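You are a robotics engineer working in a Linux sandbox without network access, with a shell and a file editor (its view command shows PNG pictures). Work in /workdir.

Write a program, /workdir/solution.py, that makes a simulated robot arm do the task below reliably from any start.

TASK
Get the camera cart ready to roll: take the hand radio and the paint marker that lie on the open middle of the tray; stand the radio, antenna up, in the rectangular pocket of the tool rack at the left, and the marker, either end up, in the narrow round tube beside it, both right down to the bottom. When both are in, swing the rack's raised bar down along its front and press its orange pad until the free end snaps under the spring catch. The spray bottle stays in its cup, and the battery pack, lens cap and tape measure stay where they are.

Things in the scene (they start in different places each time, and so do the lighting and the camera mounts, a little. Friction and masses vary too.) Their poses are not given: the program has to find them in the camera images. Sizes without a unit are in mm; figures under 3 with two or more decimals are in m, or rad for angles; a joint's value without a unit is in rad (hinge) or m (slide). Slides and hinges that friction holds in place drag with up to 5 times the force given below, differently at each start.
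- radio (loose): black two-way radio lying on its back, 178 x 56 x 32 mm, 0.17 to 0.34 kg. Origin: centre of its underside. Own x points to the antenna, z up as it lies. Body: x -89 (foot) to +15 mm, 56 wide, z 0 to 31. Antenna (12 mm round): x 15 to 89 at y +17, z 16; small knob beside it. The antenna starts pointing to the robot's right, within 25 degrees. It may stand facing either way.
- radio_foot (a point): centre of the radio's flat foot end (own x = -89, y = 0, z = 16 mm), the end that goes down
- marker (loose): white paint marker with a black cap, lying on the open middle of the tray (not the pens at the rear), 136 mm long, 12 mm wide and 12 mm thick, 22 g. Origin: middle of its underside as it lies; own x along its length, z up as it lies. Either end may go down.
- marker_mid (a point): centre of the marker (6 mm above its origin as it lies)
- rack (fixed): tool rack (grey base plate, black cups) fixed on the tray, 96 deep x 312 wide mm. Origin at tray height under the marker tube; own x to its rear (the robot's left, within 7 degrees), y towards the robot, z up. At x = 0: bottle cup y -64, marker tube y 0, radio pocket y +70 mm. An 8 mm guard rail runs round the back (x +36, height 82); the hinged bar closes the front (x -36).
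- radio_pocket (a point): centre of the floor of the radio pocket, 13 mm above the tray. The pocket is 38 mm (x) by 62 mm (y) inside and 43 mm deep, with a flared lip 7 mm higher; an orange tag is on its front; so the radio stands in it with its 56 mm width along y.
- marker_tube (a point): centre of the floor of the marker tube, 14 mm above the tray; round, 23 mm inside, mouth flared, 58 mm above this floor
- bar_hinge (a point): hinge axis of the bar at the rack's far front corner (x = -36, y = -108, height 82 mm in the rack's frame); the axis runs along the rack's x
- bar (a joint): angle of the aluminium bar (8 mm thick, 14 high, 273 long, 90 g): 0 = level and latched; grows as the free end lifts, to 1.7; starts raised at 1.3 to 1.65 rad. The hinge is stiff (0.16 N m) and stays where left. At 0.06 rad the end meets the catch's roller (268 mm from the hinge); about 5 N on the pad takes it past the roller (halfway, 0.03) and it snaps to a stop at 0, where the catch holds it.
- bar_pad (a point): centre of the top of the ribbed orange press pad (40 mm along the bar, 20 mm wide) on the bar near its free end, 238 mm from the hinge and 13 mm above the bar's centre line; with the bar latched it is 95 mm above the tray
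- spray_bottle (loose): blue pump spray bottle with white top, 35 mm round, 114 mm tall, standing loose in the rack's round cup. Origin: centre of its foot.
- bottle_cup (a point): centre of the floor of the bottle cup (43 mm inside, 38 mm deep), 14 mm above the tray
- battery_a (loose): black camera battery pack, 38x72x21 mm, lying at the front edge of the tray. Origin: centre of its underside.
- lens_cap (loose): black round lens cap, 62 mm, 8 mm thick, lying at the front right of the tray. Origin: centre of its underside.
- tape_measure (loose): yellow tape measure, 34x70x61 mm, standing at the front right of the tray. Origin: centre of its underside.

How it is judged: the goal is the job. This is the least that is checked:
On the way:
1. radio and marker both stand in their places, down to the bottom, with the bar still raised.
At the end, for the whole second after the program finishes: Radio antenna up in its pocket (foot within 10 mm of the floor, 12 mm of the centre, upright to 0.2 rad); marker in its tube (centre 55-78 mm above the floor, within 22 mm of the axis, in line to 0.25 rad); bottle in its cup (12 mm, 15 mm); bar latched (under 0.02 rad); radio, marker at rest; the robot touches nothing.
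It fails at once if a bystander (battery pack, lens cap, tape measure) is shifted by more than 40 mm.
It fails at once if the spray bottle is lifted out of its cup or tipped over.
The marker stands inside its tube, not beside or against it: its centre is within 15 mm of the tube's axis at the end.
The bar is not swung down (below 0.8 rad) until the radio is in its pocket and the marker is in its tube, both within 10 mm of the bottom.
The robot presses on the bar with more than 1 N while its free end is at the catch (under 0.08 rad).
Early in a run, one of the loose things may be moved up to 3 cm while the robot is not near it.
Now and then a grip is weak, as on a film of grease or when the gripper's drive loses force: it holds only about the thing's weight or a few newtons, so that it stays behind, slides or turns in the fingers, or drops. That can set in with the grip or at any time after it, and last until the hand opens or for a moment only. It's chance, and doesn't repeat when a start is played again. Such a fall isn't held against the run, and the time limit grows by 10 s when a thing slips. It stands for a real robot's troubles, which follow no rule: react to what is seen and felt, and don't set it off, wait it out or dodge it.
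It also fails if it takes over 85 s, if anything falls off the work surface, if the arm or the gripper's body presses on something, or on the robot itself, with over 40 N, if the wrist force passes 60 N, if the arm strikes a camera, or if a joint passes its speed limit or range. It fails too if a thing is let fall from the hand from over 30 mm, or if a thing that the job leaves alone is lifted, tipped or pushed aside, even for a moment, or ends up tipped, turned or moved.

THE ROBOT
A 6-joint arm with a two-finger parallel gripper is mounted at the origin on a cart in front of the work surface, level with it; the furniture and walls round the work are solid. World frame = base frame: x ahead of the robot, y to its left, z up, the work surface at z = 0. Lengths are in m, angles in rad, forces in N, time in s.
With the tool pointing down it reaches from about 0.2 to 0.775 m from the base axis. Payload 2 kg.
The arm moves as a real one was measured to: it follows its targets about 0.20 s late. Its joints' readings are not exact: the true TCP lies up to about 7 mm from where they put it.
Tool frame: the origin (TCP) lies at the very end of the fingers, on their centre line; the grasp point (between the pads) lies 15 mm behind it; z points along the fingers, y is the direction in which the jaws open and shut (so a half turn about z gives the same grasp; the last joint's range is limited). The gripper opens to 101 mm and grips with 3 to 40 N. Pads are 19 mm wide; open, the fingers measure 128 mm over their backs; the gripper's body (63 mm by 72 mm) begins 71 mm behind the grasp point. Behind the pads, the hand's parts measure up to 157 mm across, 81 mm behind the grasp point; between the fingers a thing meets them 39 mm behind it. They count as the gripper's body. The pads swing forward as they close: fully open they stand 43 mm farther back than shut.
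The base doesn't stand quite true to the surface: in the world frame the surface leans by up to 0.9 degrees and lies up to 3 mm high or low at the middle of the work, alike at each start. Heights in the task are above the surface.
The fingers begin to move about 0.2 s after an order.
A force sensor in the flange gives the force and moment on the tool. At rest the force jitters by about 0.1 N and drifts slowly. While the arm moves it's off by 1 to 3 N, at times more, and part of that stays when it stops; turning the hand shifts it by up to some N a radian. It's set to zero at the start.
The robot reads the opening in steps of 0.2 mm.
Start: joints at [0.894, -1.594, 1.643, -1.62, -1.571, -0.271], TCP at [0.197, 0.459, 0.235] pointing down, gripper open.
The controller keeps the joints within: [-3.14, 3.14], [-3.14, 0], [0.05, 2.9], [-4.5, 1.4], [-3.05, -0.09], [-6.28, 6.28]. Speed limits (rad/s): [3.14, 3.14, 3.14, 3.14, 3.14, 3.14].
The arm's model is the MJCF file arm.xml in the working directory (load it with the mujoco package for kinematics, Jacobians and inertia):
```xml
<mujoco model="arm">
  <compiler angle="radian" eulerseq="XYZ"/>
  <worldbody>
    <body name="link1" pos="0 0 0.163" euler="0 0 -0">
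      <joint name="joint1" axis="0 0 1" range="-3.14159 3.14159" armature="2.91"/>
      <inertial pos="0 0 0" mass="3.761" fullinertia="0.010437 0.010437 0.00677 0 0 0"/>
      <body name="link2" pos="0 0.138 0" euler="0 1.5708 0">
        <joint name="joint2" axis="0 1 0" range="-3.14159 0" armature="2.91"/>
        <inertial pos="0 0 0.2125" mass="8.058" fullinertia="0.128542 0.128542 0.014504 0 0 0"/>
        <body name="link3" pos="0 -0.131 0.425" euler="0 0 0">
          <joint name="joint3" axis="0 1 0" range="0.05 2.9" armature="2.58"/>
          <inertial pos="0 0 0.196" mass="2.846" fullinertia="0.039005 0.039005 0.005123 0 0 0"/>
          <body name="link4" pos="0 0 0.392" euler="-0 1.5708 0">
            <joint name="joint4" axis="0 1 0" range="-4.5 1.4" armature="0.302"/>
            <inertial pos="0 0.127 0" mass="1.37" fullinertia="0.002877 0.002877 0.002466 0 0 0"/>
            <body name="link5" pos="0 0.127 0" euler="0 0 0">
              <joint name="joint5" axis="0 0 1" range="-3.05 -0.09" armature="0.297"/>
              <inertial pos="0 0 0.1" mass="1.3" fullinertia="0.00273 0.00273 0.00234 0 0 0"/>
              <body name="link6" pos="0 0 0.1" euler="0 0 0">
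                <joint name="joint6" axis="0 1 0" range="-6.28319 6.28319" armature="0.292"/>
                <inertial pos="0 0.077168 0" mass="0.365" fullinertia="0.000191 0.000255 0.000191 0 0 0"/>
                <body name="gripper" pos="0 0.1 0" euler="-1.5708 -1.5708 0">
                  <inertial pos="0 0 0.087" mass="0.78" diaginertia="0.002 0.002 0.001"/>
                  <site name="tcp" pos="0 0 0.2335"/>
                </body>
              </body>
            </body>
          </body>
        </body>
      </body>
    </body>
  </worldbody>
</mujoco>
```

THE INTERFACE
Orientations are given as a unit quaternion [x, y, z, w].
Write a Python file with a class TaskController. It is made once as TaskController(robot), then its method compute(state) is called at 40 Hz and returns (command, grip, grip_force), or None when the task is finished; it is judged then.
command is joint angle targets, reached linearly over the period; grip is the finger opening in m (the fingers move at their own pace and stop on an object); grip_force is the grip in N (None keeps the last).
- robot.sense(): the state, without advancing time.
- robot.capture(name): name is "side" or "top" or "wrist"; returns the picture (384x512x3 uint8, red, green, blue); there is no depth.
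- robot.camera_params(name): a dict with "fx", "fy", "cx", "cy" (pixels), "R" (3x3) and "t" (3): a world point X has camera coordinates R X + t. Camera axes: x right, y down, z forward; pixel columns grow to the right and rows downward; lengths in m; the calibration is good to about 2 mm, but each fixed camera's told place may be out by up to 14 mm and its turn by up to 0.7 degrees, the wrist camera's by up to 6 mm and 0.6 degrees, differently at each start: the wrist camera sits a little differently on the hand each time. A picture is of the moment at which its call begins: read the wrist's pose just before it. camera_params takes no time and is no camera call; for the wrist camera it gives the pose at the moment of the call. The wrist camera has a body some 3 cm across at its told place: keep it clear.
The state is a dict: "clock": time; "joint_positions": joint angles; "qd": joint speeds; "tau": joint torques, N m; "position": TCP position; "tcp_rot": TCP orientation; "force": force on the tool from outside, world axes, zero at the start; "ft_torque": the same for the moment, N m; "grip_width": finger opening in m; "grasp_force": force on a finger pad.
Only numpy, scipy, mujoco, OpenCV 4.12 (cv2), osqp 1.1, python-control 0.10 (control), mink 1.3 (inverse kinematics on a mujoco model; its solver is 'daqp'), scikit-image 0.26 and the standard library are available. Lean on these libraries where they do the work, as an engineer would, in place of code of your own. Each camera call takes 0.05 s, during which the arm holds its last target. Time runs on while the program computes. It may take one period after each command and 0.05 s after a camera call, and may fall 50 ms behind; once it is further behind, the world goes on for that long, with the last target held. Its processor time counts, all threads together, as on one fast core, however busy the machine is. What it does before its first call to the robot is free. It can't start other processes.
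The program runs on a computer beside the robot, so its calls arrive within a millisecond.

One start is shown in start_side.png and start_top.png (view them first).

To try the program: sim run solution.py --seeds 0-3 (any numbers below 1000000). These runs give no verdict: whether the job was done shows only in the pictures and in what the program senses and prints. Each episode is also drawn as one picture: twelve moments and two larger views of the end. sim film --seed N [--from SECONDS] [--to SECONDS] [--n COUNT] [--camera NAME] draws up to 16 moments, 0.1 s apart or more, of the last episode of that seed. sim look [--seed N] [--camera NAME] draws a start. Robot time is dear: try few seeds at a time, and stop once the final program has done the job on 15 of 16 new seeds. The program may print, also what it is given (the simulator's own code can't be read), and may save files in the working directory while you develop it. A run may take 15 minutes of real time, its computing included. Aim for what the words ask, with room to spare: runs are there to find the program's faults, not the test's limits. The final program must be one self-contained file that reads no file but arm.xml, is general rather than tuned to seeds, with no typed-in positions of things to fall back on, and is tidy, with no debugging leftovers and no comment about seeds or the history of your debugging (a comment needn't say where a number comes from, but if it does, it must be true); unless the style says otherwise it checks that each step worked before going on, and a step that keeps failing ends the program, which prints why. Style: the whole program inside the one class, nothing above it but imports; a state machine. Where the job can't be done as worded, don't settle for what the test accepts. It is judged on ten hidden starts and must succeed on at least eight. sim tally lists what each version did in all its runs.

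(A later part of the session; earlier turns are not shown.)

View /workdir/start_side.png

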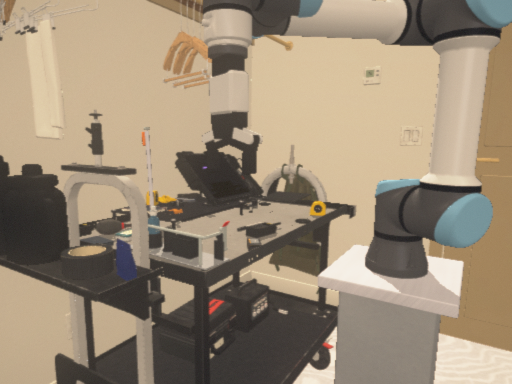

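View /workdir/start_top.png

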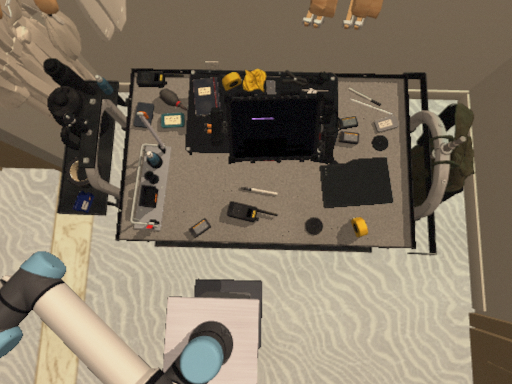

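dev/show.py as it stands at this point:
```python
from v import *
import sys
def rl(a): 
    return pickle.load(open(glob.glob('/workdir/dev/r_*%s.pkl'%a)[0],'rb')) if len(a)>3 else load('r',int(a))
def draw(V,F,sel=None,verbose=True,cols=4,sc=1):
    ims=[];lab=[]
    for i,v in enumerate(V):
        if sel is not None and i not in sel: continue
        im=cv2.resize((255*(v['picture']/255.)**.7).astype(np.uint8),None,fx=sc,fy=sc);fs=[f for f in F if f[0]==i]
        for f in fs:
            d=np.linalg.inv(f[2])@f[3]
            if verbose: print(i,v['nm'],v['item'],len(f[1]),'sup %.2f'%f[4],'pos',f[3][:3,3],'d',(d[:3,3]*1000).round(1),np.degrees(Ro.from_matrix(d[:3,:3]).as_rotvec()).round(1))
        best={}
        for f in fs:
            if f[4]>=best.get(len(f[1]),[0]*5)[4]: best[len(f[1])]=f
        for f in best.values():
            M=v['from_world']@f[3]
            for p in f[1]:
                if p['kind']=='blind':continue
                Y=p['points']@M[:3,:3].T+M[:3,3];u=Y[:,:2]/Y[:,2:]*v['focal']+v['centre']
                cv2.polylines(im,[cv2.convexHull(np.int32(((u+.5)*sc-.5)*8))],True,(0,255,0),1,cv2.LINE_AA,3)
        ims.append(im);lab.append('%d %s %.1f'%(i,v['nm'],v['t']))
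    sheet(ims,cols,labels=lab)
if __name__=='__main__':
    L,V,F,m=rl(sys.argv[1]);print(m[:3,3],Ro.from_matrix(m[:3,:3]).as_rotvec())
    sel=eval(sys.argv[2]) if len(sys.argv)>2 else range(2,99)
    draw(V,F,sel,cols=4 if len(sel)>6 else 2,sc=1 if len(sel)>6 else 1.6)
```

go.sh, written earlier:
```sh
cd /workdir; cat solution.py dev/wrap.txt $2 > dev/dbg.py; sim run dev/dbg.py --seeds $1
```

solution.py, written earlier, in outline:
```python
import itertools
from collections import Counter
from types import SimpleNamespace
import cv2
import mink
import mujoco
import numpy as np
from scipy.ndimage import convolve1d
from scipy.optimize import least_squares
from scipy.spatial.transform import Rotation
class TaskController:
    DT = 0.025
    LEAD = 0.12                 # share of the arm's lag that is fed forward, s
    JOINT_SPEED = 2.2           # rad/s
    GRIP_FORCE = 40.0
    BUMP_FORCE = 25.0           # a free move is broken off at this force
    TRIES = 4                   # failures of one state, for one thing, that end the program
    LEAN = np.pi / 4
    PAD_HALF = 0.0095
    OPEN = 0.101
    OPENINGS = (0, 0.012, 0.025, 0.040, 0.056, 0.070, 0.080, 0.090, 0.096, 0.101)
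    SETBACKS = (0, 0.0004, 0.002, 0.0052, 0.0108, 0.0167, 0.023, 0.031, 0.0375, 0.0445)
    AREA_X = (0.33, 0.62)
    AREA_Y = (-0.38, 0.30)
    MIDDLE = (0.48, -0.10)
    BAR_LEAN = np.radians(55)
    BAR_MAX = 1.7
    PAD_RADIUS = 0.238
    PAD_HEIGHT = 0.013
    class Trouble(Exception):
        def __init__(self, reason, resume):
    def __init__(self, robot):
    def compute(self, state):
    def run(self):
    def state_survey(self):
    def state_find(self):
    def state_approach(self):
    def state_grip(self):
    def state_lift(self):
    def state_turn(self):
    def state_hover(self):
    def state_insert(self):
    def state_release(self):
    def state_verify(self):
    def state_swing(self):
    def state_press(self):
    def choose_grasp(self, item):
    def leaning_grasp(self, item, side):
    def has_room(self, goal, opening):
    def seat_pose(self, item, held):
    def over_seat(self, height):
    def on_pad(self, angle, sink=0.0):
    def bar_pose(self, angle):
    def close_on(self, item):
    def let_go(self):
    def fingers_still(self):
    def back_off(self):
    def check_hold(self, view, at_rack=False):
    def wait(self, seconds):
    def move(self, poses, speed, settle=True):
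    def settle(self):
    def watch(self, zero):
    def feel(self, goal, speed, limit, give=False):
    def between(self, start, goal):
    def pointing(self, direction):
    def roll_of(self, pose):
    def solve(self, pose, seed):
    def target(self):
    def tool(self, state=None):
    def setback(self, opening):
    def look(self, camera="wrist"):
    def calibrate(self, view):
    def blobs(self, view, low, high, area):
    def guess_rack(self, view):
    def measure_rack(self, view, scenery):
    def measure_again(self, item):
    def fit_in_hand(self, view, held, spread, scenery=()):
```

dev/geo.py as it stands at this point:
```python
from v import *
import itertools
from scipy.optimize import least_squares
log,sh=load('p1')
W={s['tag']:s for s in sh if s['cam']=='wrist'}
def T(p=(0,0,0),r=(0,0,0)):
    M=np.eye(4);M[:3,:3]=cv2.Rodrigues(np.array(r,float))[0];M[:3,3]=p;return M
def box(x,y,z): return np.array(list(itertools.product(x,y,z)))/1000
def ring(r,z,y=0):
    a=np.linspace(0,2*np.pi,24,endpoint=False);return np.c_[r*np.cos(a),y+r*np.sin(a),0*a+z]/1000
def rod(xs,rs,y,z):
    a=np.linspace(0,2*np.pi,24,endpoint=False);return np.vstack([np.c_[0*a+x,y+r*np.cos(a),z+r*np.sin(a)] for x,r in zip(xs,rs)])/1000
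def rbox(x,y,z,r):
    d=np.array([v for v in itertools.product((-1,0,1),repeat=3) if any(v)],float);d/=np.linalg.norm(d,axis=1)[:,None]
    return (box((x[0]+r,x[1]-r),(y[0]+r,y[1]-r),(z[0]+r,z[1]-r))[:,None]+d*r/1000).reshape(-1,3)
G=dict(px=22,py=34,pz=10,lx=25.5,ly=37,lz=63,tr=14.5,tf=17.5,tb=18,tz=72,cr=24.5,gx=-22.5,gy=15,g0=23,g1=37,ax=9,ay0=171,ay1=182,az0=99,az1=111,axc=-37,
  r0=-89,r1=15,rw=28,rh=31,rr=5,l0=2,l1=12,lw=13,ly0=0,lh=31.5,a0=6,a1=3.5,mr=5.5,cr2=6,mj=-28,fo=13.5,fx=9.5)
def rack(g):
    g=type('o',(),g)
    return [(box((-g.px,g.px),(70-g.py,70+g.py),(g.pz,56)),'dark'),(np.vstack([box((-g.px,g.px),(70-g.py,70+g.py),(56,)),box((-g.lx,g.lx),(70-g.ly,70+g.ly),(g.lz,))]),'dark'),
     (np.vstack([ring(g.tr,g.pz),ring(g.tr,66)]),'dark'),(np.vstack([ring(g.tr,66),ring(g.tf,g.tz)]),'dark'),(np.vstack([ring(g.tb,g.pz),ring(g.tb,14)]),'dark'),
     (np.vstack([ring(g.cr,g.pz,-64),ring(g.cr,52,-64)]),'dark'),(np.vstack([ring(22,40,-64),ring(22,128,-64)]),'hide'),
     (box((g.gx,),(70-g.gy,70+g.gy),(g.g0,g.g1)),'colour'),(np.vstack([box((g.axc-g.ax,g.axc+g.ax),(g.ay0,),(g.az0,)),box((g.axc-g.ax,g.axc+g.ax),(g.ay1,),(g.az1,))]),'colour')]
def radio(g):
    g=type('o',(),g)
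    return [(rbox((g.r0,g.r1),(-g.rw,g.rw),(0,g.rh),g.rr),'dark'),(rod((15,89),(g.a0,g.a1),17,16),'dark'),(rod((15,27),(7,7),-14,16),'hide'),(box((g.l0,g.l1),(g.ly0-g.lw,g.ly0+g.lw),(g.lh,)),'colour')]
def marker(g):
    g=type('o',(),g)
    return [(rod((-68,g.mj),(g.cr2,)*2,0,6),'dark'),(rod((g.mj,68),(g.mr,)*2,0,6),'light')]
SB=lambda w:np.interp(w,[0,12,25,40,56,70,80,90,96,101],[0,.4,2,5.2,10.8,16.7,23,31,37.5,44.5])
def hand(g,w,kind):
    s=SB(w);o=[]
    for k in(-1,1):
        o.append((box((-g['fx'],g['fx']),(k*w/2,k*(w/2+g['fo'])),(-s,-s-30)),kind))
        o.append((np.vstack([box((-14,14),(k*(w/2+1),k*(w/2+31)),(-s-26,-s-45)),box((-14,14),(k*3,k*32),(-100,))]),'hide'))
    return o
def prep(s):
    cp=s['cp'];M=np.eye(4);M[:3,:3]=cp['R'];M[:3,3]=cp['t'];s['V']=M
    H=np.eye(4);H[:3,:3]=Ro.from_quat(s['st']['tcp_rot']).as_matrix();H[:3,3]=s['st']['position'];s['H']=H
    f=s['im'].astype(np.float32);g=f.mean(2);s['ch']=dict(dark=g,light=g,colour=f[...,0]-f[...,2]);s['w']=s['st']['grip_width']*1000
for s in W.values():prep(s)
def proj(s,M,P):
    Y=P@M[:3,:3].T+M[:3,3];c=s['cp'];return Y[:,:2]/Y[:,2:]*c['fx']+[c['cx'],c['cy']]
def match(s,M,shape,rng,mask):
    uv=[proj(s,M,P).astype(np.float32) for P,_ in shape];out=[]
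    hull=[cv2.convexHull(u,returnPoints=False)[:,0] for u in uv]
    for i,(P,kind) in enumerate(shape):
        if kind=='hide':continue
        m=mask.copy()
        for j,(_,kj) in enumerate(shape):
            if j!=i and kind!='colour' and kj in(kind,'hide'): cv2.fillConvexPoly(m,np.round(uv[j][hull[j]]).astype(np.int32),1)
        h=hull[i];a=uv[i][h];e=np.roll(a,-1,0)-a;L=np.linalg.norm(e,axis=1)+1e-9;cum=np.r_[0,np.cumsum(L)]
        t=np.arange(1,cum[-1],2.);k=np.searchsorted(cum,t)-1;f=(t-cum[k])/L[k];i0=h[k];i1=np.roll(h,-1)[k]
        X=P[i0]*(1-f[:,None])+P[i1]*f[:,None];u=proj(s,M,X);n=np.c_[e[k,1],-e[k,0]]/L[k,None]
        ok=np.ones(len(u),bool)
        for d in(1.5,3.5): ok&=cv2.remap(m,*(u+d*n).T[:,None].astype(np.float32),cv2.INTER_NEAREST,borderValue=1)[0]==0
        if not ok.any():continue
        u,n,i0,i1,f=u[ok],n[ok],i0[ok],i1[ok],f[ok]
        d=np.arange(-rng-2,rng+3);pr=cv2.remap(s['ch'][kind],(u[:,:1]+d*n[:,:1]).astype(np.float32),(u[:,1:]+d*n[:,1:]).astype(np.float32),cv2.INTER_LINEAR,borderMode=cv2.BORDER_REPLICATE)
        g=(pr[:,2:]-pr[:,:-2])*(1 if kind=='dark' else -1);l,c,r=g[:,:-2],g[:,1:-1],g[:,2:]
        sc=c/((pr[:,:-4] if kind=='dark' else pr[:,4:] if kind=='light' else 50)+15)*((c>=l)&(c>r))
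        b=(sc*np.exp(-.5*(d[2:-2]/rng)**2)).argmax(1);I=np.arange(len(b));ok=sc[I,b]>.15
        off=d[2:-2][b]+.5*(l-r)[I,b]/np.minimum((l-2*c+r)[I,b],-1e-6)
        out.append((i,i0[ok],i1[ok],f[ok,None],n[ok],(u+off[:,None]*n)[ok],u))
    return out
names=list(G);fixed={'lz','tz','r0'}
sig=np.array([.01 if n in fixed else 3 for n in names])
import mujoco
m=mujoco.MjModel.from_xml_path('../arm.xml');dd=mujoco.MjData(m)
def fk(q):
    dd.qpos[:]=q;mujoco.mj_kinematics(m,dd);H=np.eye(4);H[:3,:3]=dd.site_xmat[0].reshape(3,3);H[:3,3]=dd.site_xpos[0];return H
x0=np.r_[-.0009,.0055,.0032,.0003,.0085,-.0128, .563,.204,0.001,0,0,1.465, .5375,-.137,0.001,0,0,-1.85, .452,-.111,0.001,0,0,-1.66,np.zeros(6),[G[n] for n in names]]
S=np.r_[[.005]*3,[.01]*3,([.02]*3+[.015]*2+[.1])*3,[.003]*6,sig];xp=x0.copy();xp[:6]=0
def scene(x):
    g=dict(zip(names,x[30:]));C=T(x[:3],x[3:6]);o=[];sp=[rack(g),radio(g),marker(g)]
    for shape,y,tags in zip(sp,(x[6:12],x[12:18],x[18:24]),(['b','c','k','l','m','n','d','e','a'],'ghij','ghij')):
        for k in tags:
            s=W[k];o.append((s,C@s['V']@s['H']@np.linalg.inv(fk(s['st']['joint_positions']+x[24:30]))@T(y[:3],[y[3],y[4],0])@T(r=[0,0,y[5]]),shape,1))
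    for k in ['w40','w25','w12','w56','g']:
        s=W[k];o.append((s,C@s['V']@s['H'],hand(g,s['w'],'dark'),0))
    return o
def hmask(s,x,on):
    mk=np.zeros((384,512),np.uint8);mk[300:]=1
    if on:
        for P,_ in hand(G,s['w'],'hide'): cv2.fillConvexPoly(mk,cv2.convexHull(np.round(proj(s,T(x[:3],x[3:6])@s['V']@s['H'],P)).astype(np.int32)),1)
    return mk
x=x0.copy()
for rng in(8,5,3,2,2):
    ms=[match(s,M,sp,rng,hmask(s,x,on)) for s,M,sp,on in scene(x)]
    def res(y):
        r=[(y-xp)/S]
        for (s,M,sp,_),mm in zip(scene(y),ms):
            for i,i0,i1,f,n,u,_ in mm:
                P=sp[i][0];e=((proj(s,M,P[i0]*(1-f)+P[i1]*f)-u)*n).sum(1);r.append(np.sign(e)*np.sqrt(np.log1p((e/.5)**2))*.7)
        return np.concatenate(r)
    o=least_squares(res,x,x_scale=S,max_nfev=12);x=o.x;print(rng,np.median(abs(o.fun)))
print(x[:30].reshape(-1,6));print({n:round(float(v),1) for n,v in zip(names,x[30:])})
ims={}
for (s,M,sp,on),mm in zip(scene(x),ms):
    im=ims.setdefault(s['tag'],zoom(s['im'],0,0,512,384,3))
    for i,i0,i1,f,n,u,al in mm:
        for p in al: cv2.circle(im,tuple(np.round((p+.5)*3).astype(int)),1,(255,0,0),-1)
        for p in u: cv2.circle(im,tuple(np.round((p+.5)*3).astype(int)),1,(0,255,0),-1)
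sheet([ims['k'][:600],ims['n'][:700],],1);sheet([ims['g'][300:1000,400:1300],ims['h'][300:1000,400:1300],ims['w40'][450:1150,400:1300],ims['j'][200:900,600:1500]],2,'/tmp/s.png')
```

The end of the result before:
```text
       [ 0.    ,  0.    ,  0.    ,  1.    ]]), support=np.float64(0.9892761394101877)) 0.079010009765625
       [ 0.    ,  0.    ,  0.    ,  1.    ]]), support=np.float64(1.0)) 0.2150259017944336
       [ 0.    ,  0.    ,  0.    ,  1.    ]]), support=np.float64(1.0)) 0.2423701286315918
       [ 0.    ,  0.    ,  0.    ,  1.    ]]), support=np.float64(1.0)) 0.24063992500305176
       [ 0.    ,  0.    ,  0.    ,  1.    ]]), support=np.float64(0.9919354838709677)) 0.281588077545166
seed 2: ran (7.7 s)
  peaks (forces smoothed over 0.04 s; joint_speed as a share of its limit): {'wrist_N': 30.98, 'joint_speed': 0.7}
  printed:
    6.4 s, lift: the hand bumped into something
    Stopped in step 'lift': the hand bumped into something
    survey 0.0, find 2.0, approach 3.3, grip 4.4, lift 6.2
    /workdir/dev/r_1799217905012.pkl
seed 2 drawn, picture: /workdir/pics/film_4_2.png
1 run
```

```bash
cd /workdir/dev; python show.py -1; cat > tr.py <<'E'
from show import *
L,V,F,m=rl(sys.argv[1]);a,b=float(sys.argv[2]),float(sys.argv[3]);k=int(sys.argv[4]) if len(sys.argv)>4 else 1
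for st,q,g,n in [l for l in L if a<=l[0]['clock']<=b][::k]: print('%.2f'%st['clock'],n,(st['position']*1000).round(1),st['force'].round(1),'w %.1f gf %.1f'%(st['grip_width']*1000,st['grasp_force']))
E
python tr.py -1 4.8 7 2
```

View /tmp/t.png

```text
[0.0004 0.0044 0.0024] [-0.0013  0.0015  0.0032]
2 survey radio 9 sup 0.99 pos [0.5642 0.2055 0.0015] d [-2.3 -1.3  1.5] [-1.2  0.2 -1.3]
3 find radio 4 sup 0.99 pos [ 0.5388 -0.1372 -0.0003] d [-2.1  3.8 -0.3] [0.  0.1 7. ]
4 approach radio 4 sup 0.88 pos [ 0.5379 -0.1375 -0.004 ] d [ 0.6 -0.8 -3.7] [ 0.   0.1 -0. ]
5 grip radio 4 sup 0.91 pos [ 0.5428 -0.1357 -0.0055] d [-3.2  0.6 -1.6] [0. 3. 1.]
4.80 grip [ 541.3 -130.3   42.1] [ 0.6 -0.2 -0.2] w 73.9 gf 0.0
4.85 grip [ 542.7 -124.8   33.9] [ 0.4  0.3 -1. ] w 73.9 gf 0.0
4.90 grip [ 544.  -119.6   26.5] [-0.  -0.7 -1.3] w 73.9 gf 0.0
4.95 grip [ 544.8 -115.8   21.3] [ 0.   0.1 -1.9] w 73.9 gf 0.0
5.00 grip [ 545.2 -114.    18.6] [-0.3  0.2 -2.5] w 73.9 gf 0.0
5.05 grip [ 545.5 -113.6   17.9] [-0.3 -0.1 -0.6] w 73.9 gf 0.0
5.10 grip [ 545.6 -113.6   17.7] [ 0.4 -0.8 -0.5] w 73.9 gf 0.0
5.15 grip [ 545.8 -113.6   17.3] [-0.2 -1.  -0.1] w 73.9 gf 0.0
5.20 grip [ 545.9 -113.4   16.4] [-0.1 -0.5 -0.4] w 73.9 gf 0.0
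5.25 grip [ 546.  -113.    15.2] [-0.  -0.5  0.3] w 73.9 gf 0.0
5.30 grip [ 546.2 -112.5   13.7] [-0.4 -0.2 -0.4] w 73.9 gf 0.0
5.35 grip [ 546.4 -111.9   12.1] [-0.6 -0.5  0.3] w 73.9 gf 0.0
5.40 grip [ 546.6 -111.4   10.4] [-0.7  0.1  0.5] w 73.9 gf 0.0
5.45 grip [ 546.8 -110.7    8.7] [-0.4 -0.8 -0.1] w 73.9 gf 0.0
5.50 grip [ 547.  -110.1    6.9] [-1.1 -0.9  0.1] w 73.9 gf 0.0
5.55 grip [ 547.2 -109.4    5. ] [-0.7 -0.7  0.2] w 73.9 gf 0.0
5.60 grip [ 547.4 -108.8    3.3] [-0.2  0.1  0. ] w 73.9 gf 0.0
5.65 grip [ 547.5 -108.3    1.9] [-0.1 -0.3 -0.4] w 73.9 gf 0.0
5.70 grip [ 547.6 -108.     1. ] [ 0.3 -0.8  0.4] w 73.9 gf 0.0
5.75 grip [ 547.7 -107.8    0.4] [ 0.1 -1.3  0.3] w 73.9 gf 0.0
5.80 grip [ 547.8 -107.7    0.1] [ 0.1 -1.   0.5] w 73.9 gf 0.0
5.85 grip [ 547.8 -107.6   -0.1] [-0.2 -1.3  0.6] w 73.9 gf 0.0
5.90 grip [ 547.8 -107.5   -0.3] [-0.2 -0.8  0.6] w 73.9 gf 0.0
5.95 grip [ 547.8 -107.5   -0.4] [-0.3 -0.5  0.3] w 69.0 gf 0.0
6.00 grip [ 548.7 -108.3    0. ] [  5.9 -16.1  14.8] w 63.1 gf 7.4
6.05 grip [ 550.2 -109.7    1.1] [ 10.2 -20.9  23.7] w 57.0 gf 11.4
6.10 grip [ 550.8 -110.2    1.8] [  8.3 -16.7  23. ] w 54.3 gf 35.3
6.15 grip [ 550.8 -110.2    1.8] [  8.7 -17.1  22.6] w 54.3 gf 35.1
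6.25 lift [ 550.8 -110.2    1.8] [  8.9 -17.4  22.4] w 54.3 gf 35.1
6.30 lift [ 549.9 -108.7    1.7] [ 1.6 -2.1 25.8] w 54.9 gf 23.8
6.35 lift [ 549.5 -108.1    1.5] [-0.1  0.6 20.3] w 56.6 gf 10.3
6.40 lift [ 548.6 -107.8    1.3] [-0.4 -1.2  0.7] w 60.8 gf 1.1
```

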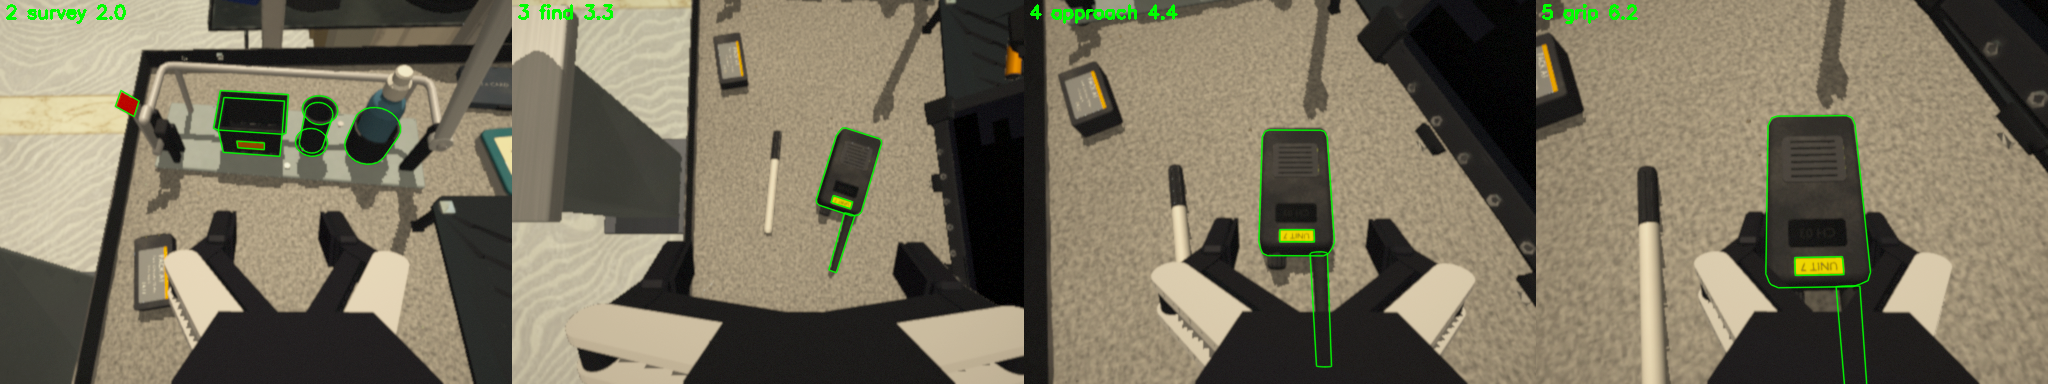

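```bash
cd /workdir/dev; cat > rv.py <<'E'
import sys,os,time; sys.path.insert(0,'/workdir'); from show import *; os.chdir('/workdir')
from solution import TaskController as TC
from types import SimpleNamespace as NS
c=TC(None)
def view(v):
    v=NS(**v);f=v.picture.astype(np.float32);v.grey=f.mean(2);v.warmth=f[...,0]-f[...,2];return v
E
python -c "
from rv import *
L,V,F,m=rl('-1')
g=c.shift((.4525,-.112,0))@c.turn((0,0,-1.67))
for i in (3,4,5):
    f=c.fit(view(V[i]),c.marker.shape,g,(10,10,10),(3,3,50));print(f.pose[:3,3],f.support)
    v=view(V[i]);print('label',[c.on_plane(v,u,.032) for u in c.blobs(v,21,35,100)], -v.from_world[:3,:3].T@v.from_world[:3,3])
ims=[]
for i,b in ((4,(200,110,350,280)),(5,(200,100,360,310))):
    v=view(V[i]);z=zoom(v.picture,b[0],b[1],b[0]+170,b[1]+210,5)
    for f in F:
        if f[0]==i:
            e=c.find_edges(v,c.radio.shape,f[3],3,v.hidden)
            for col,U in (((255,0,0),c.project(v,f[3],e.points)),((0,255,0),e.pixels)):
                for p in U: cv2.circle(z,tuple(np.int32((p-b[:2]+.5)*5)),1,col,-1)
    ims.append(z)
sheet(ims,2)
"
```

View /tmp/t.png

```text
[ 0.4525 -0.112  -0.0017] 0.9911504424778761
label [array([ 0.5369, -0.1426,  0.032 ])] [ 0.4467 -0.1791  0.4033]
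[ 0.4504 -0.112  -0.0036] 0.9770114942528736
label [array([ 0.5351, -0.1438,  0.032 ])] [ 0.5055 -0.1963  0.2408]
[ 0.4495 -0.112  -0.0029] 0.9375
label [array([ 0.5398, -0.1436,  0.032 ])] [ 0.5164 -0.165   0.1845]
```

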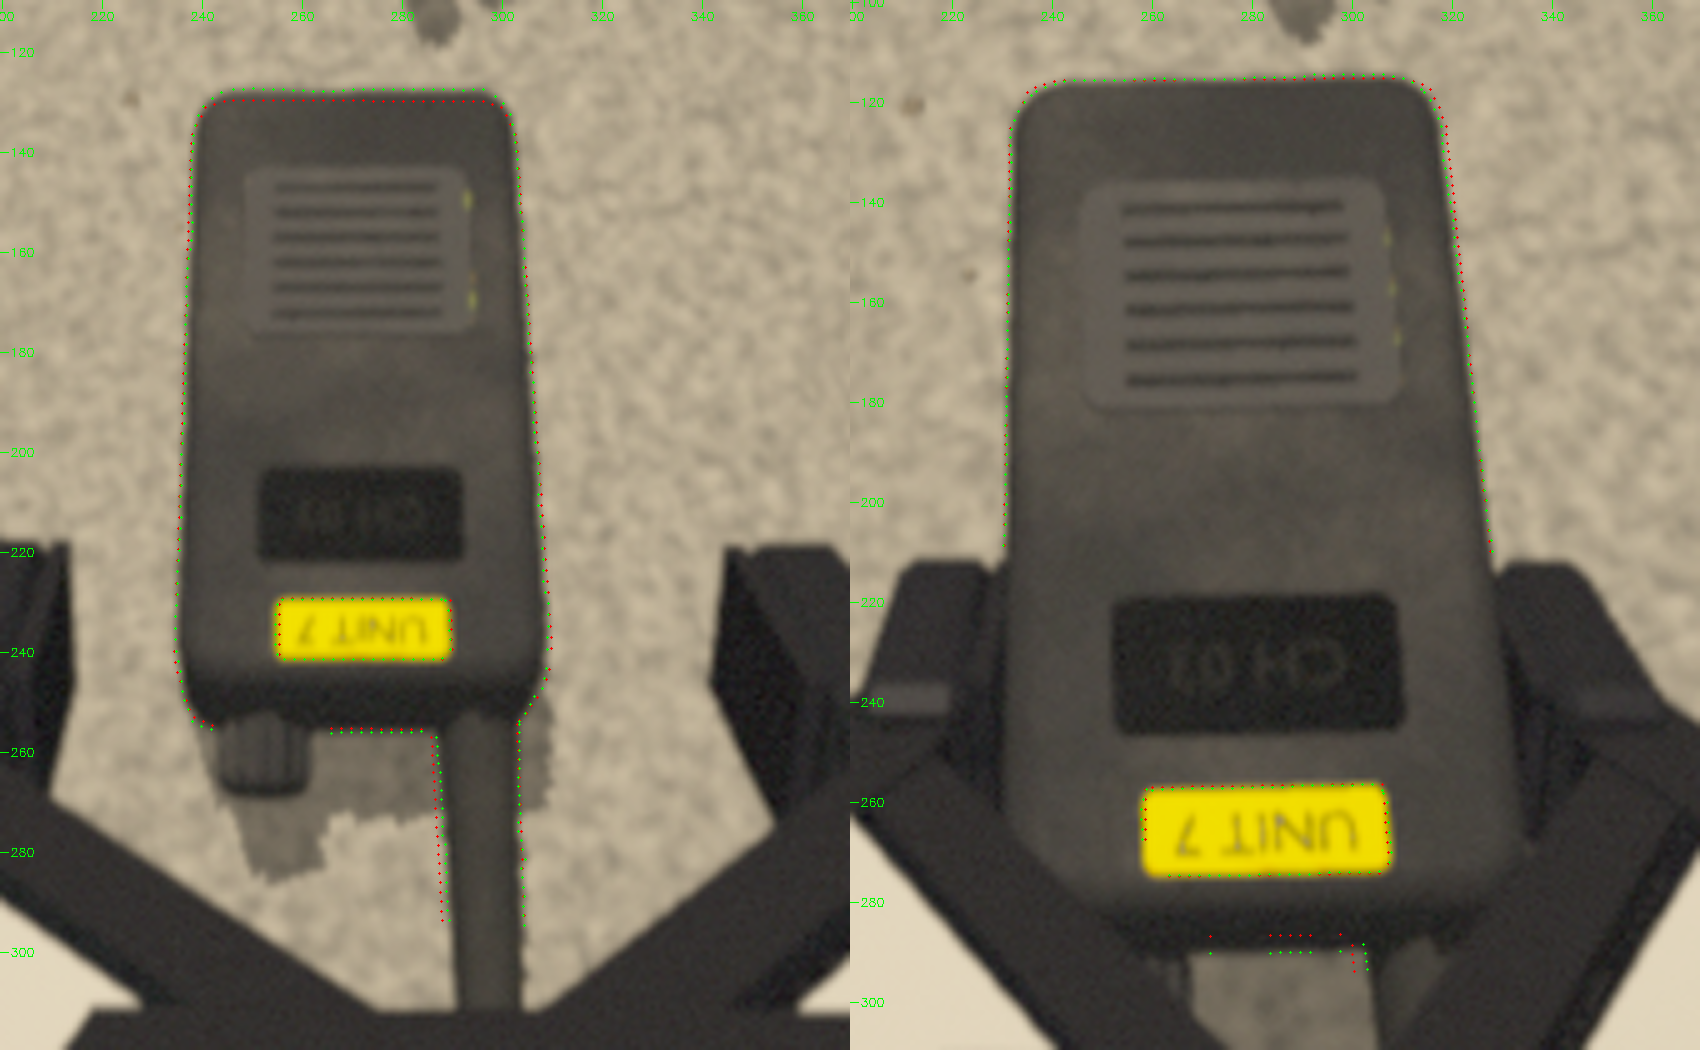

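```bash
cd /workdir/dev; cat > x1.txt <<'E'
_B2=TaskController
class TaskController(_B2):
    def state_find(s):
        for lean,roll,w in [(0,0,.012),(45,0,.012),(45,0,.056),(45,0,.074),(25,0,.012),(45,np.pi,.012)]:
            s.grip=w; P=lambda z:s.hand_pose((.49,0.01,z-s.setback(w)*np.cos(np.radians(lean))+.0095*np.sin(np.radians(lean))),np.pi/2,np.radians(lean),roll)
            yield from s.move([P(.03 if roll==0 else .06)],.2); yield from s.move([P(.012)],.1); yield from s.wait(.2)
            z=s.state['force']; hit=yield from s.feel(P(-.008),.01,4.)
            print(lean,roll,w,hit,'corner z',(s.tool()[2,3]-P(0)[2,3])*1000,s.state['force']-z)
            yield from s.move([P(.04)],.1)
        s.grip=.101
        for p,h,l,r in [((.52,-.06,.06),1.3,45,np.pi),((.5,-.13,.1),1.57,45,0),((.54,-.13,.05),1.27,45,0),((.45,-.13,.04),1.5,45,0),((.5,-.16,.1),1.57,15,0),((.45,-.13,.08),0.5,40,0)]:
            if r: p=(.52,-.14,.09)
            yield from s.move([s.shift((0,0,.03))@s.target(),s.hand_pose(p,h,np.radians(l),r)],.3); yield from s.wait(.3); s.look()
        return 'done'
E
sh go.sh 2 dev/x1.txt; python show.py -1
```

View /tmp/t.png

```text
seed 2: ran (34.9 s)
  peaks (forces smoothed over 0.04 s; joint_speed as a share of its limit): {'wrist_N': 19.2, 'joint_speed': 0.71}
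  printed:
    0 0 0.012 True corner z 2.299729442084348 [-3.4423579   1.06290566 10.30648557]
    45 0 0.012 True corner z 1.2520948542325958 [-0.35974847 -1.42820638  6.62722797]
    45 0 0.056 True corner z 2.7325530523561787 [-1.1910398  -1.4275386   6.44532646]
    45 0 0.074 True corner z 3.2877788341468652 [-1.64674911 -0.2363763   8.34308993]
    25 0 0.012 True corner z 1.5375604631562867 [-1.77534862 -0.86566593  8.50576061]
    45 3.141592653589793 0.012 True corner z 1.2509306714992416 [-1.1221647  -1.01727977  7.18894076]
    Done: radio and marker are in the rack and the bar is latched.
    survey 0.0, find 2.0
    /workdir/dev/r_1799218080549.pkl
seed 2 drawn, picture: /workdir/pics/film_5_2.png
1 run
[0.0004 0.0044 0.0024] [-0.0013  0.0015  0.0032]
2 survey radio 9 sup 0.99 pos [0.5642 0.2055 0.0015] d [-2.3 -1.3  1.5] [-1.2  0.2 -1.3]
```

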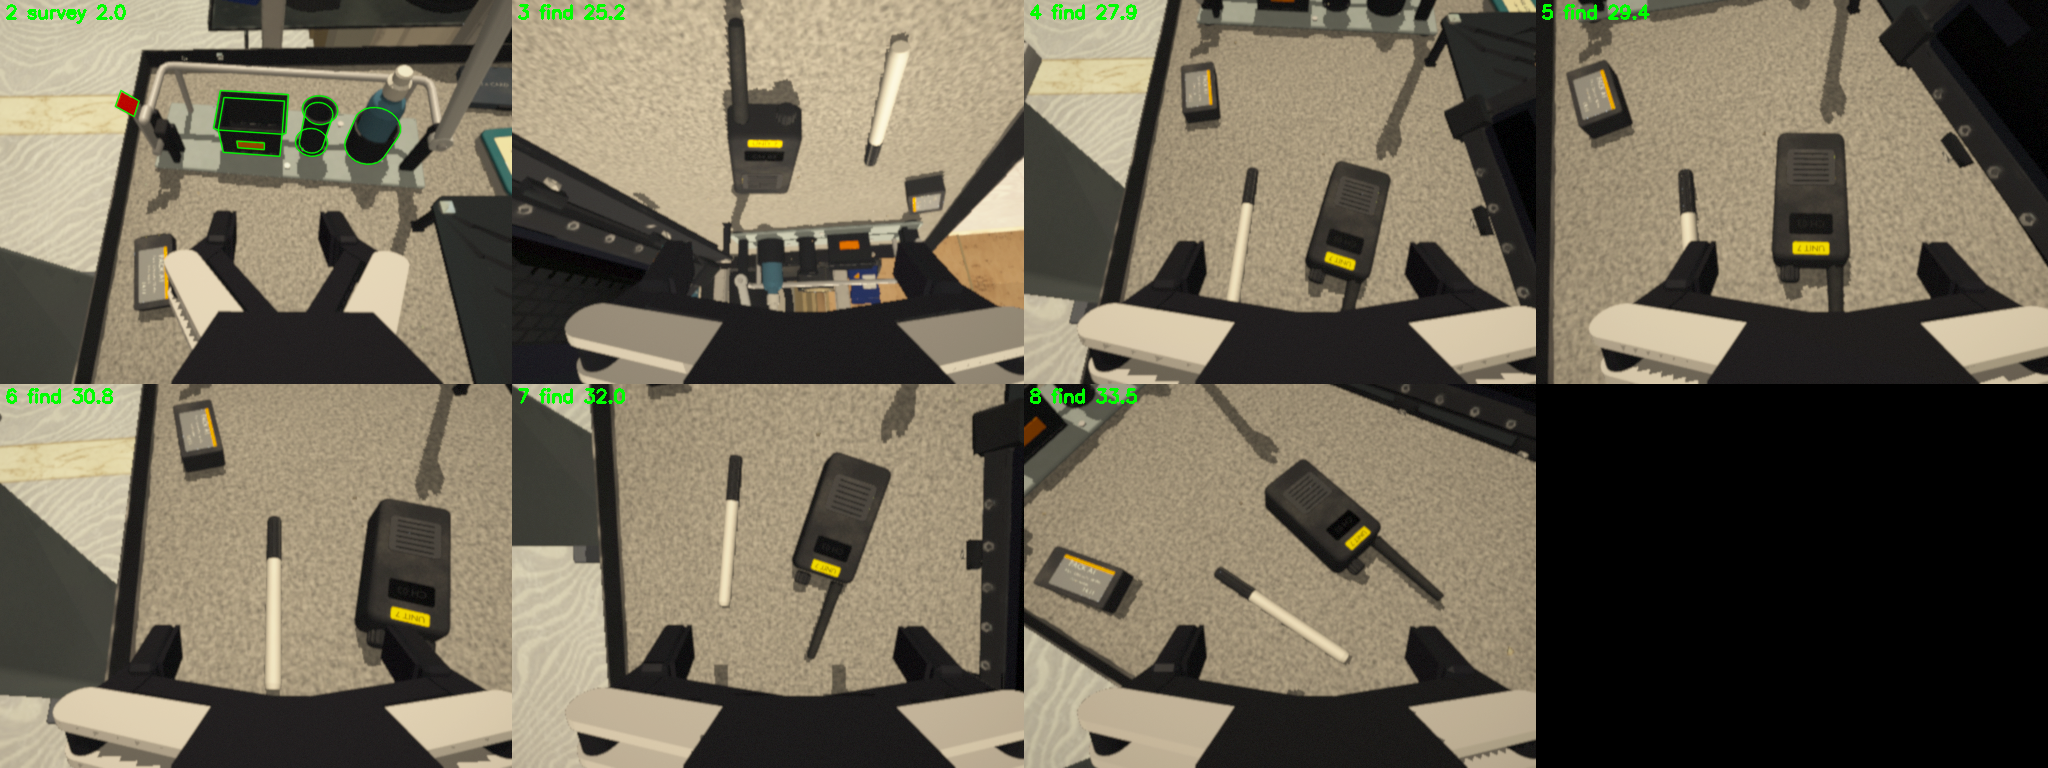

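```bash
cd /workdir/dev; python - <<'E'
s=open('geo.py').read()
s=s.replace("def T(p=","""L_,V_,F_,m_=pickle.load(open('r_1799218080549.pkl','rb'))
for i in range(2,9):
    v=V_[i];M=np.linalg.inv(m_)@v['from_world'];st=min(L_,key=lambda l:abs(l[0]['clock']-v['t']))[0]
    W['x%d'%i]=dict(tag='x%d'%i,im=v['picture'],st=dict(st,position=v['tool'][:3,3],tcp_rot=Ro.from_matrix(v['tool'][:3,:3]).as_quat()),cp=dict(W['k']['cp'],R=M[:3,:3],t=M[:3,3]))
def T(p=""",1)
s=s.replace("fo=13.5,fx=9.5)","fo=12.8,fx=9.5,fi=0,th0=3.4,Ln=55,sb=0,rz=0,rr2=6,rt=0,m0=-68,m1=68,ay=17)")
s=s.replace("s=SB(w);o=[]","t0=np.radians(g['th0']);s=g['Ln']*(np.cos(t0)-np.sqrt(1-(np.sin(t0)+w/2/g['Ln'])**2))+g['sb'];w=w+g['fi'];o=[]")
s=s.replace("(rbox((g.r0,g.r1),(-g.rw,g.rw),(0,g.rh),g.rr),'dark')","(rbox((g.r0,g.r1),(-g.rw,g.rw),(g.rz,g.rh),g.rr),'dark')").replace("(g.a0,g.a1),17,16","(g.a0,g.a1),g.ay,16")
s=s.replace("rod((-68,g.mj)","rod((g.m0,g.mj)").replace("rod((g.mj,68)","rod((g.mj,g.m1)")
s=s.replace("fixed={'lz','tz','r0'}","fixed={'lz','tz','r0','m0','sb'}")
s=s.replace("'e','a'],'ghij','ghij'","'x2'],['g','h','j','x3','x4','x5','x6','x7','x8'],['g','h','j','x3','x4','x6','x7','x8']")
s=s.replace("['w40','w25','w12','w56','g']","['w40','w12','w56','w80','x5','x7','x8']")
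s=s.replace("and kj in(kind,'hide')","and (kj in(kind,'hide') or (kj!='colour' and np.linalg.norm(shape[j][0].mean(0)@M[:3,:3].T+M[:3,3])<np.linalg.norm(P.mean(0)@M[:3,:3].T+M[:3,3])))")
s=s.replace("r=[(y-xp)/S]","r=[(y-xp)/S,(y[[14,20]]-y[8]-(np.array([[y[12]-y[6],y[13]-y[7]],[y[18]-y[6],y[19]-y[7]]])@[-y[10],y[9]]))/.0002]")
s=s.replace("r.append(np.sign(e)*","r.append((.3 if sp[i][1]=='light' else 1)*np.sign(e)*")
s=s.replace(".5375,-.137,0.001,0,0,-1.85",".5356,-.137,0.001,0,0,-1.9").replace(".452,-.111,0.001,0,0,-1.66",".45,-.111,0.001,0,0,-1.68").replace("for rng in(8,5,3,2,2)","for rng in(8,4,2,2)")
s=s.replace("ims={}","""print('SB',[(w,(-hand(dict(zip(names,x[30:])),w,'dark')[0][0][0,2]*1000).round(1)) for w in (12,56,74,101)])
for st,q,g,n in [l for l in L_ if l[0]['force'][2]>4][::2]:
    H=fk(st['joint_positions']+x[24:30]);P=np.vstack([p for p,k in hand(dict(zip(names,x[30:])),st['grip_width']*1000,'dark') if k=='dark']);Y=P@H[:3,:3].T+H[:3,3]
    print(round(st['clock'],1),st['force'][2].round(1),'finger above tray',(Y[:,2]-x[8]-(Y[:,:2]-x[6:8])@[-x[10],x[9]]).min()*1000)
ims={}""")
s=s[:s.index("sheet([ims['k']")]+"sheet([ims[k][200:1000,400:1300] for k in ('x3','x5','x6','x7')],2)"
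open('geo2.py','w').write(s)
E
time OMP_NUM_THREADS=1 python geo2.py
```

View /tmp/t.png

```text
8 0.21820139396668037
4 0.1785738407681366
2 0.17445714507171867
2 0.1747818301367732
[[-0.      0.0049  0.0029  0.0001  0.0039  0.004 ]
 [ 0.5621  0.206   0.0004 -0.0019 -0.0079  1.468 ]
 [ 0.535  -0.1374  0.0008  0.0068  0.014  -1.9015]
 [ 0.4498 -0.1112  0.0001 -0.0062 -0.0005 -1.6799]
 [-0.      0.0008  0.0029  0.0006  0.      0.0156]]
{'px': 21.8, 'py': 33.7, 'pz': 11.5, 'lx': 25.3, 'ly': 37.3, 'lz': 63.0, 'tr': 14.3, 'tf': 17.9, 'tb': 18.9, 'tz': 72.0, 'cr': 24.3, 'gx': -22.2, 'gy': 15.2, 'g0': 24.3, 'g1': 38.0, 'ax': 8.9, 'ay0': 171.4, 'ay1': 183.1, 'az0': 100.3, 'az1': 113.1, 'axc': -35.8, 'r0': -89.0, 'r1': 13.4, 'rw': 27.1, 'rh': 32.6, 'rr': 6.7, 'l0': 0.7, 'l1': 9.5, 'lw': 12.3, 'ly0': -0.3, 'lh': 31.6, 'a0': 5.9, 'a1': 4.1, 'mr': 4.5, 'cr2': 6.1, 'mj': -29.2, 'fo': 12.6, 'fx': 9.3, 'fi': 0.2, 'th0': 4.1, 'Ln': 55.8, 'sb': 0.0, 'rz': -4.8, 'rr2': 6.0, 'rt': 0.0, 'm0': -68.0, 'm1': 67.1, 'ay': 17.2}
SB [(12, np.float64(0.8)), (56, np.float64(10.0)), (74, np.float64(17.8)), (101, np.float64(43.9))]
5.2 11.0 finger above tray 0.6473316956973643
5.3 20.3 finger above tray 0.5506537240684256
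5.3 17.8 finger above tray 0.5975435238334713
5.4 6.8 finger above tray 0.7232512511258509
8.9 10.8 finger above tray 0.00441420034074319
9.0 15.9 finger above tray -0.1029912259800833
9.1 10.9 finger above tray 0.02110567423598255
11.8 6.2 finger above tray 0.27299607818907284
11.9 14.6 finger above tray 0.04879631158941739
11.9 13.8 finger above tray 0.06449768987745698
12.0 6.4 finger above tray 0.2822899823642587
14.7 12.1 finger above tray 0.14968864132096682
14.7 16.8 finger above tray 0.01955705569923387
14.8 11.8 finger above tray 0.13079994995877595
18.0 8.5 finger above tray 0.11694828635688058
18.1 17.2 finger above tray -0.1380094931101703
18.1 16.0 finger above tray -0.09049508011635458
18.2 7.7 finger above tray 0.13719604948998587
23.1 11.9 finger above tray 0.01491008717472703
23.1 16.9 finger above tray -0.11084530951408632
23.1 12.1 finger above tray 0.032205784397029404

real	1m33.882s
user	1m32.880s
sys	0m1.107s
```

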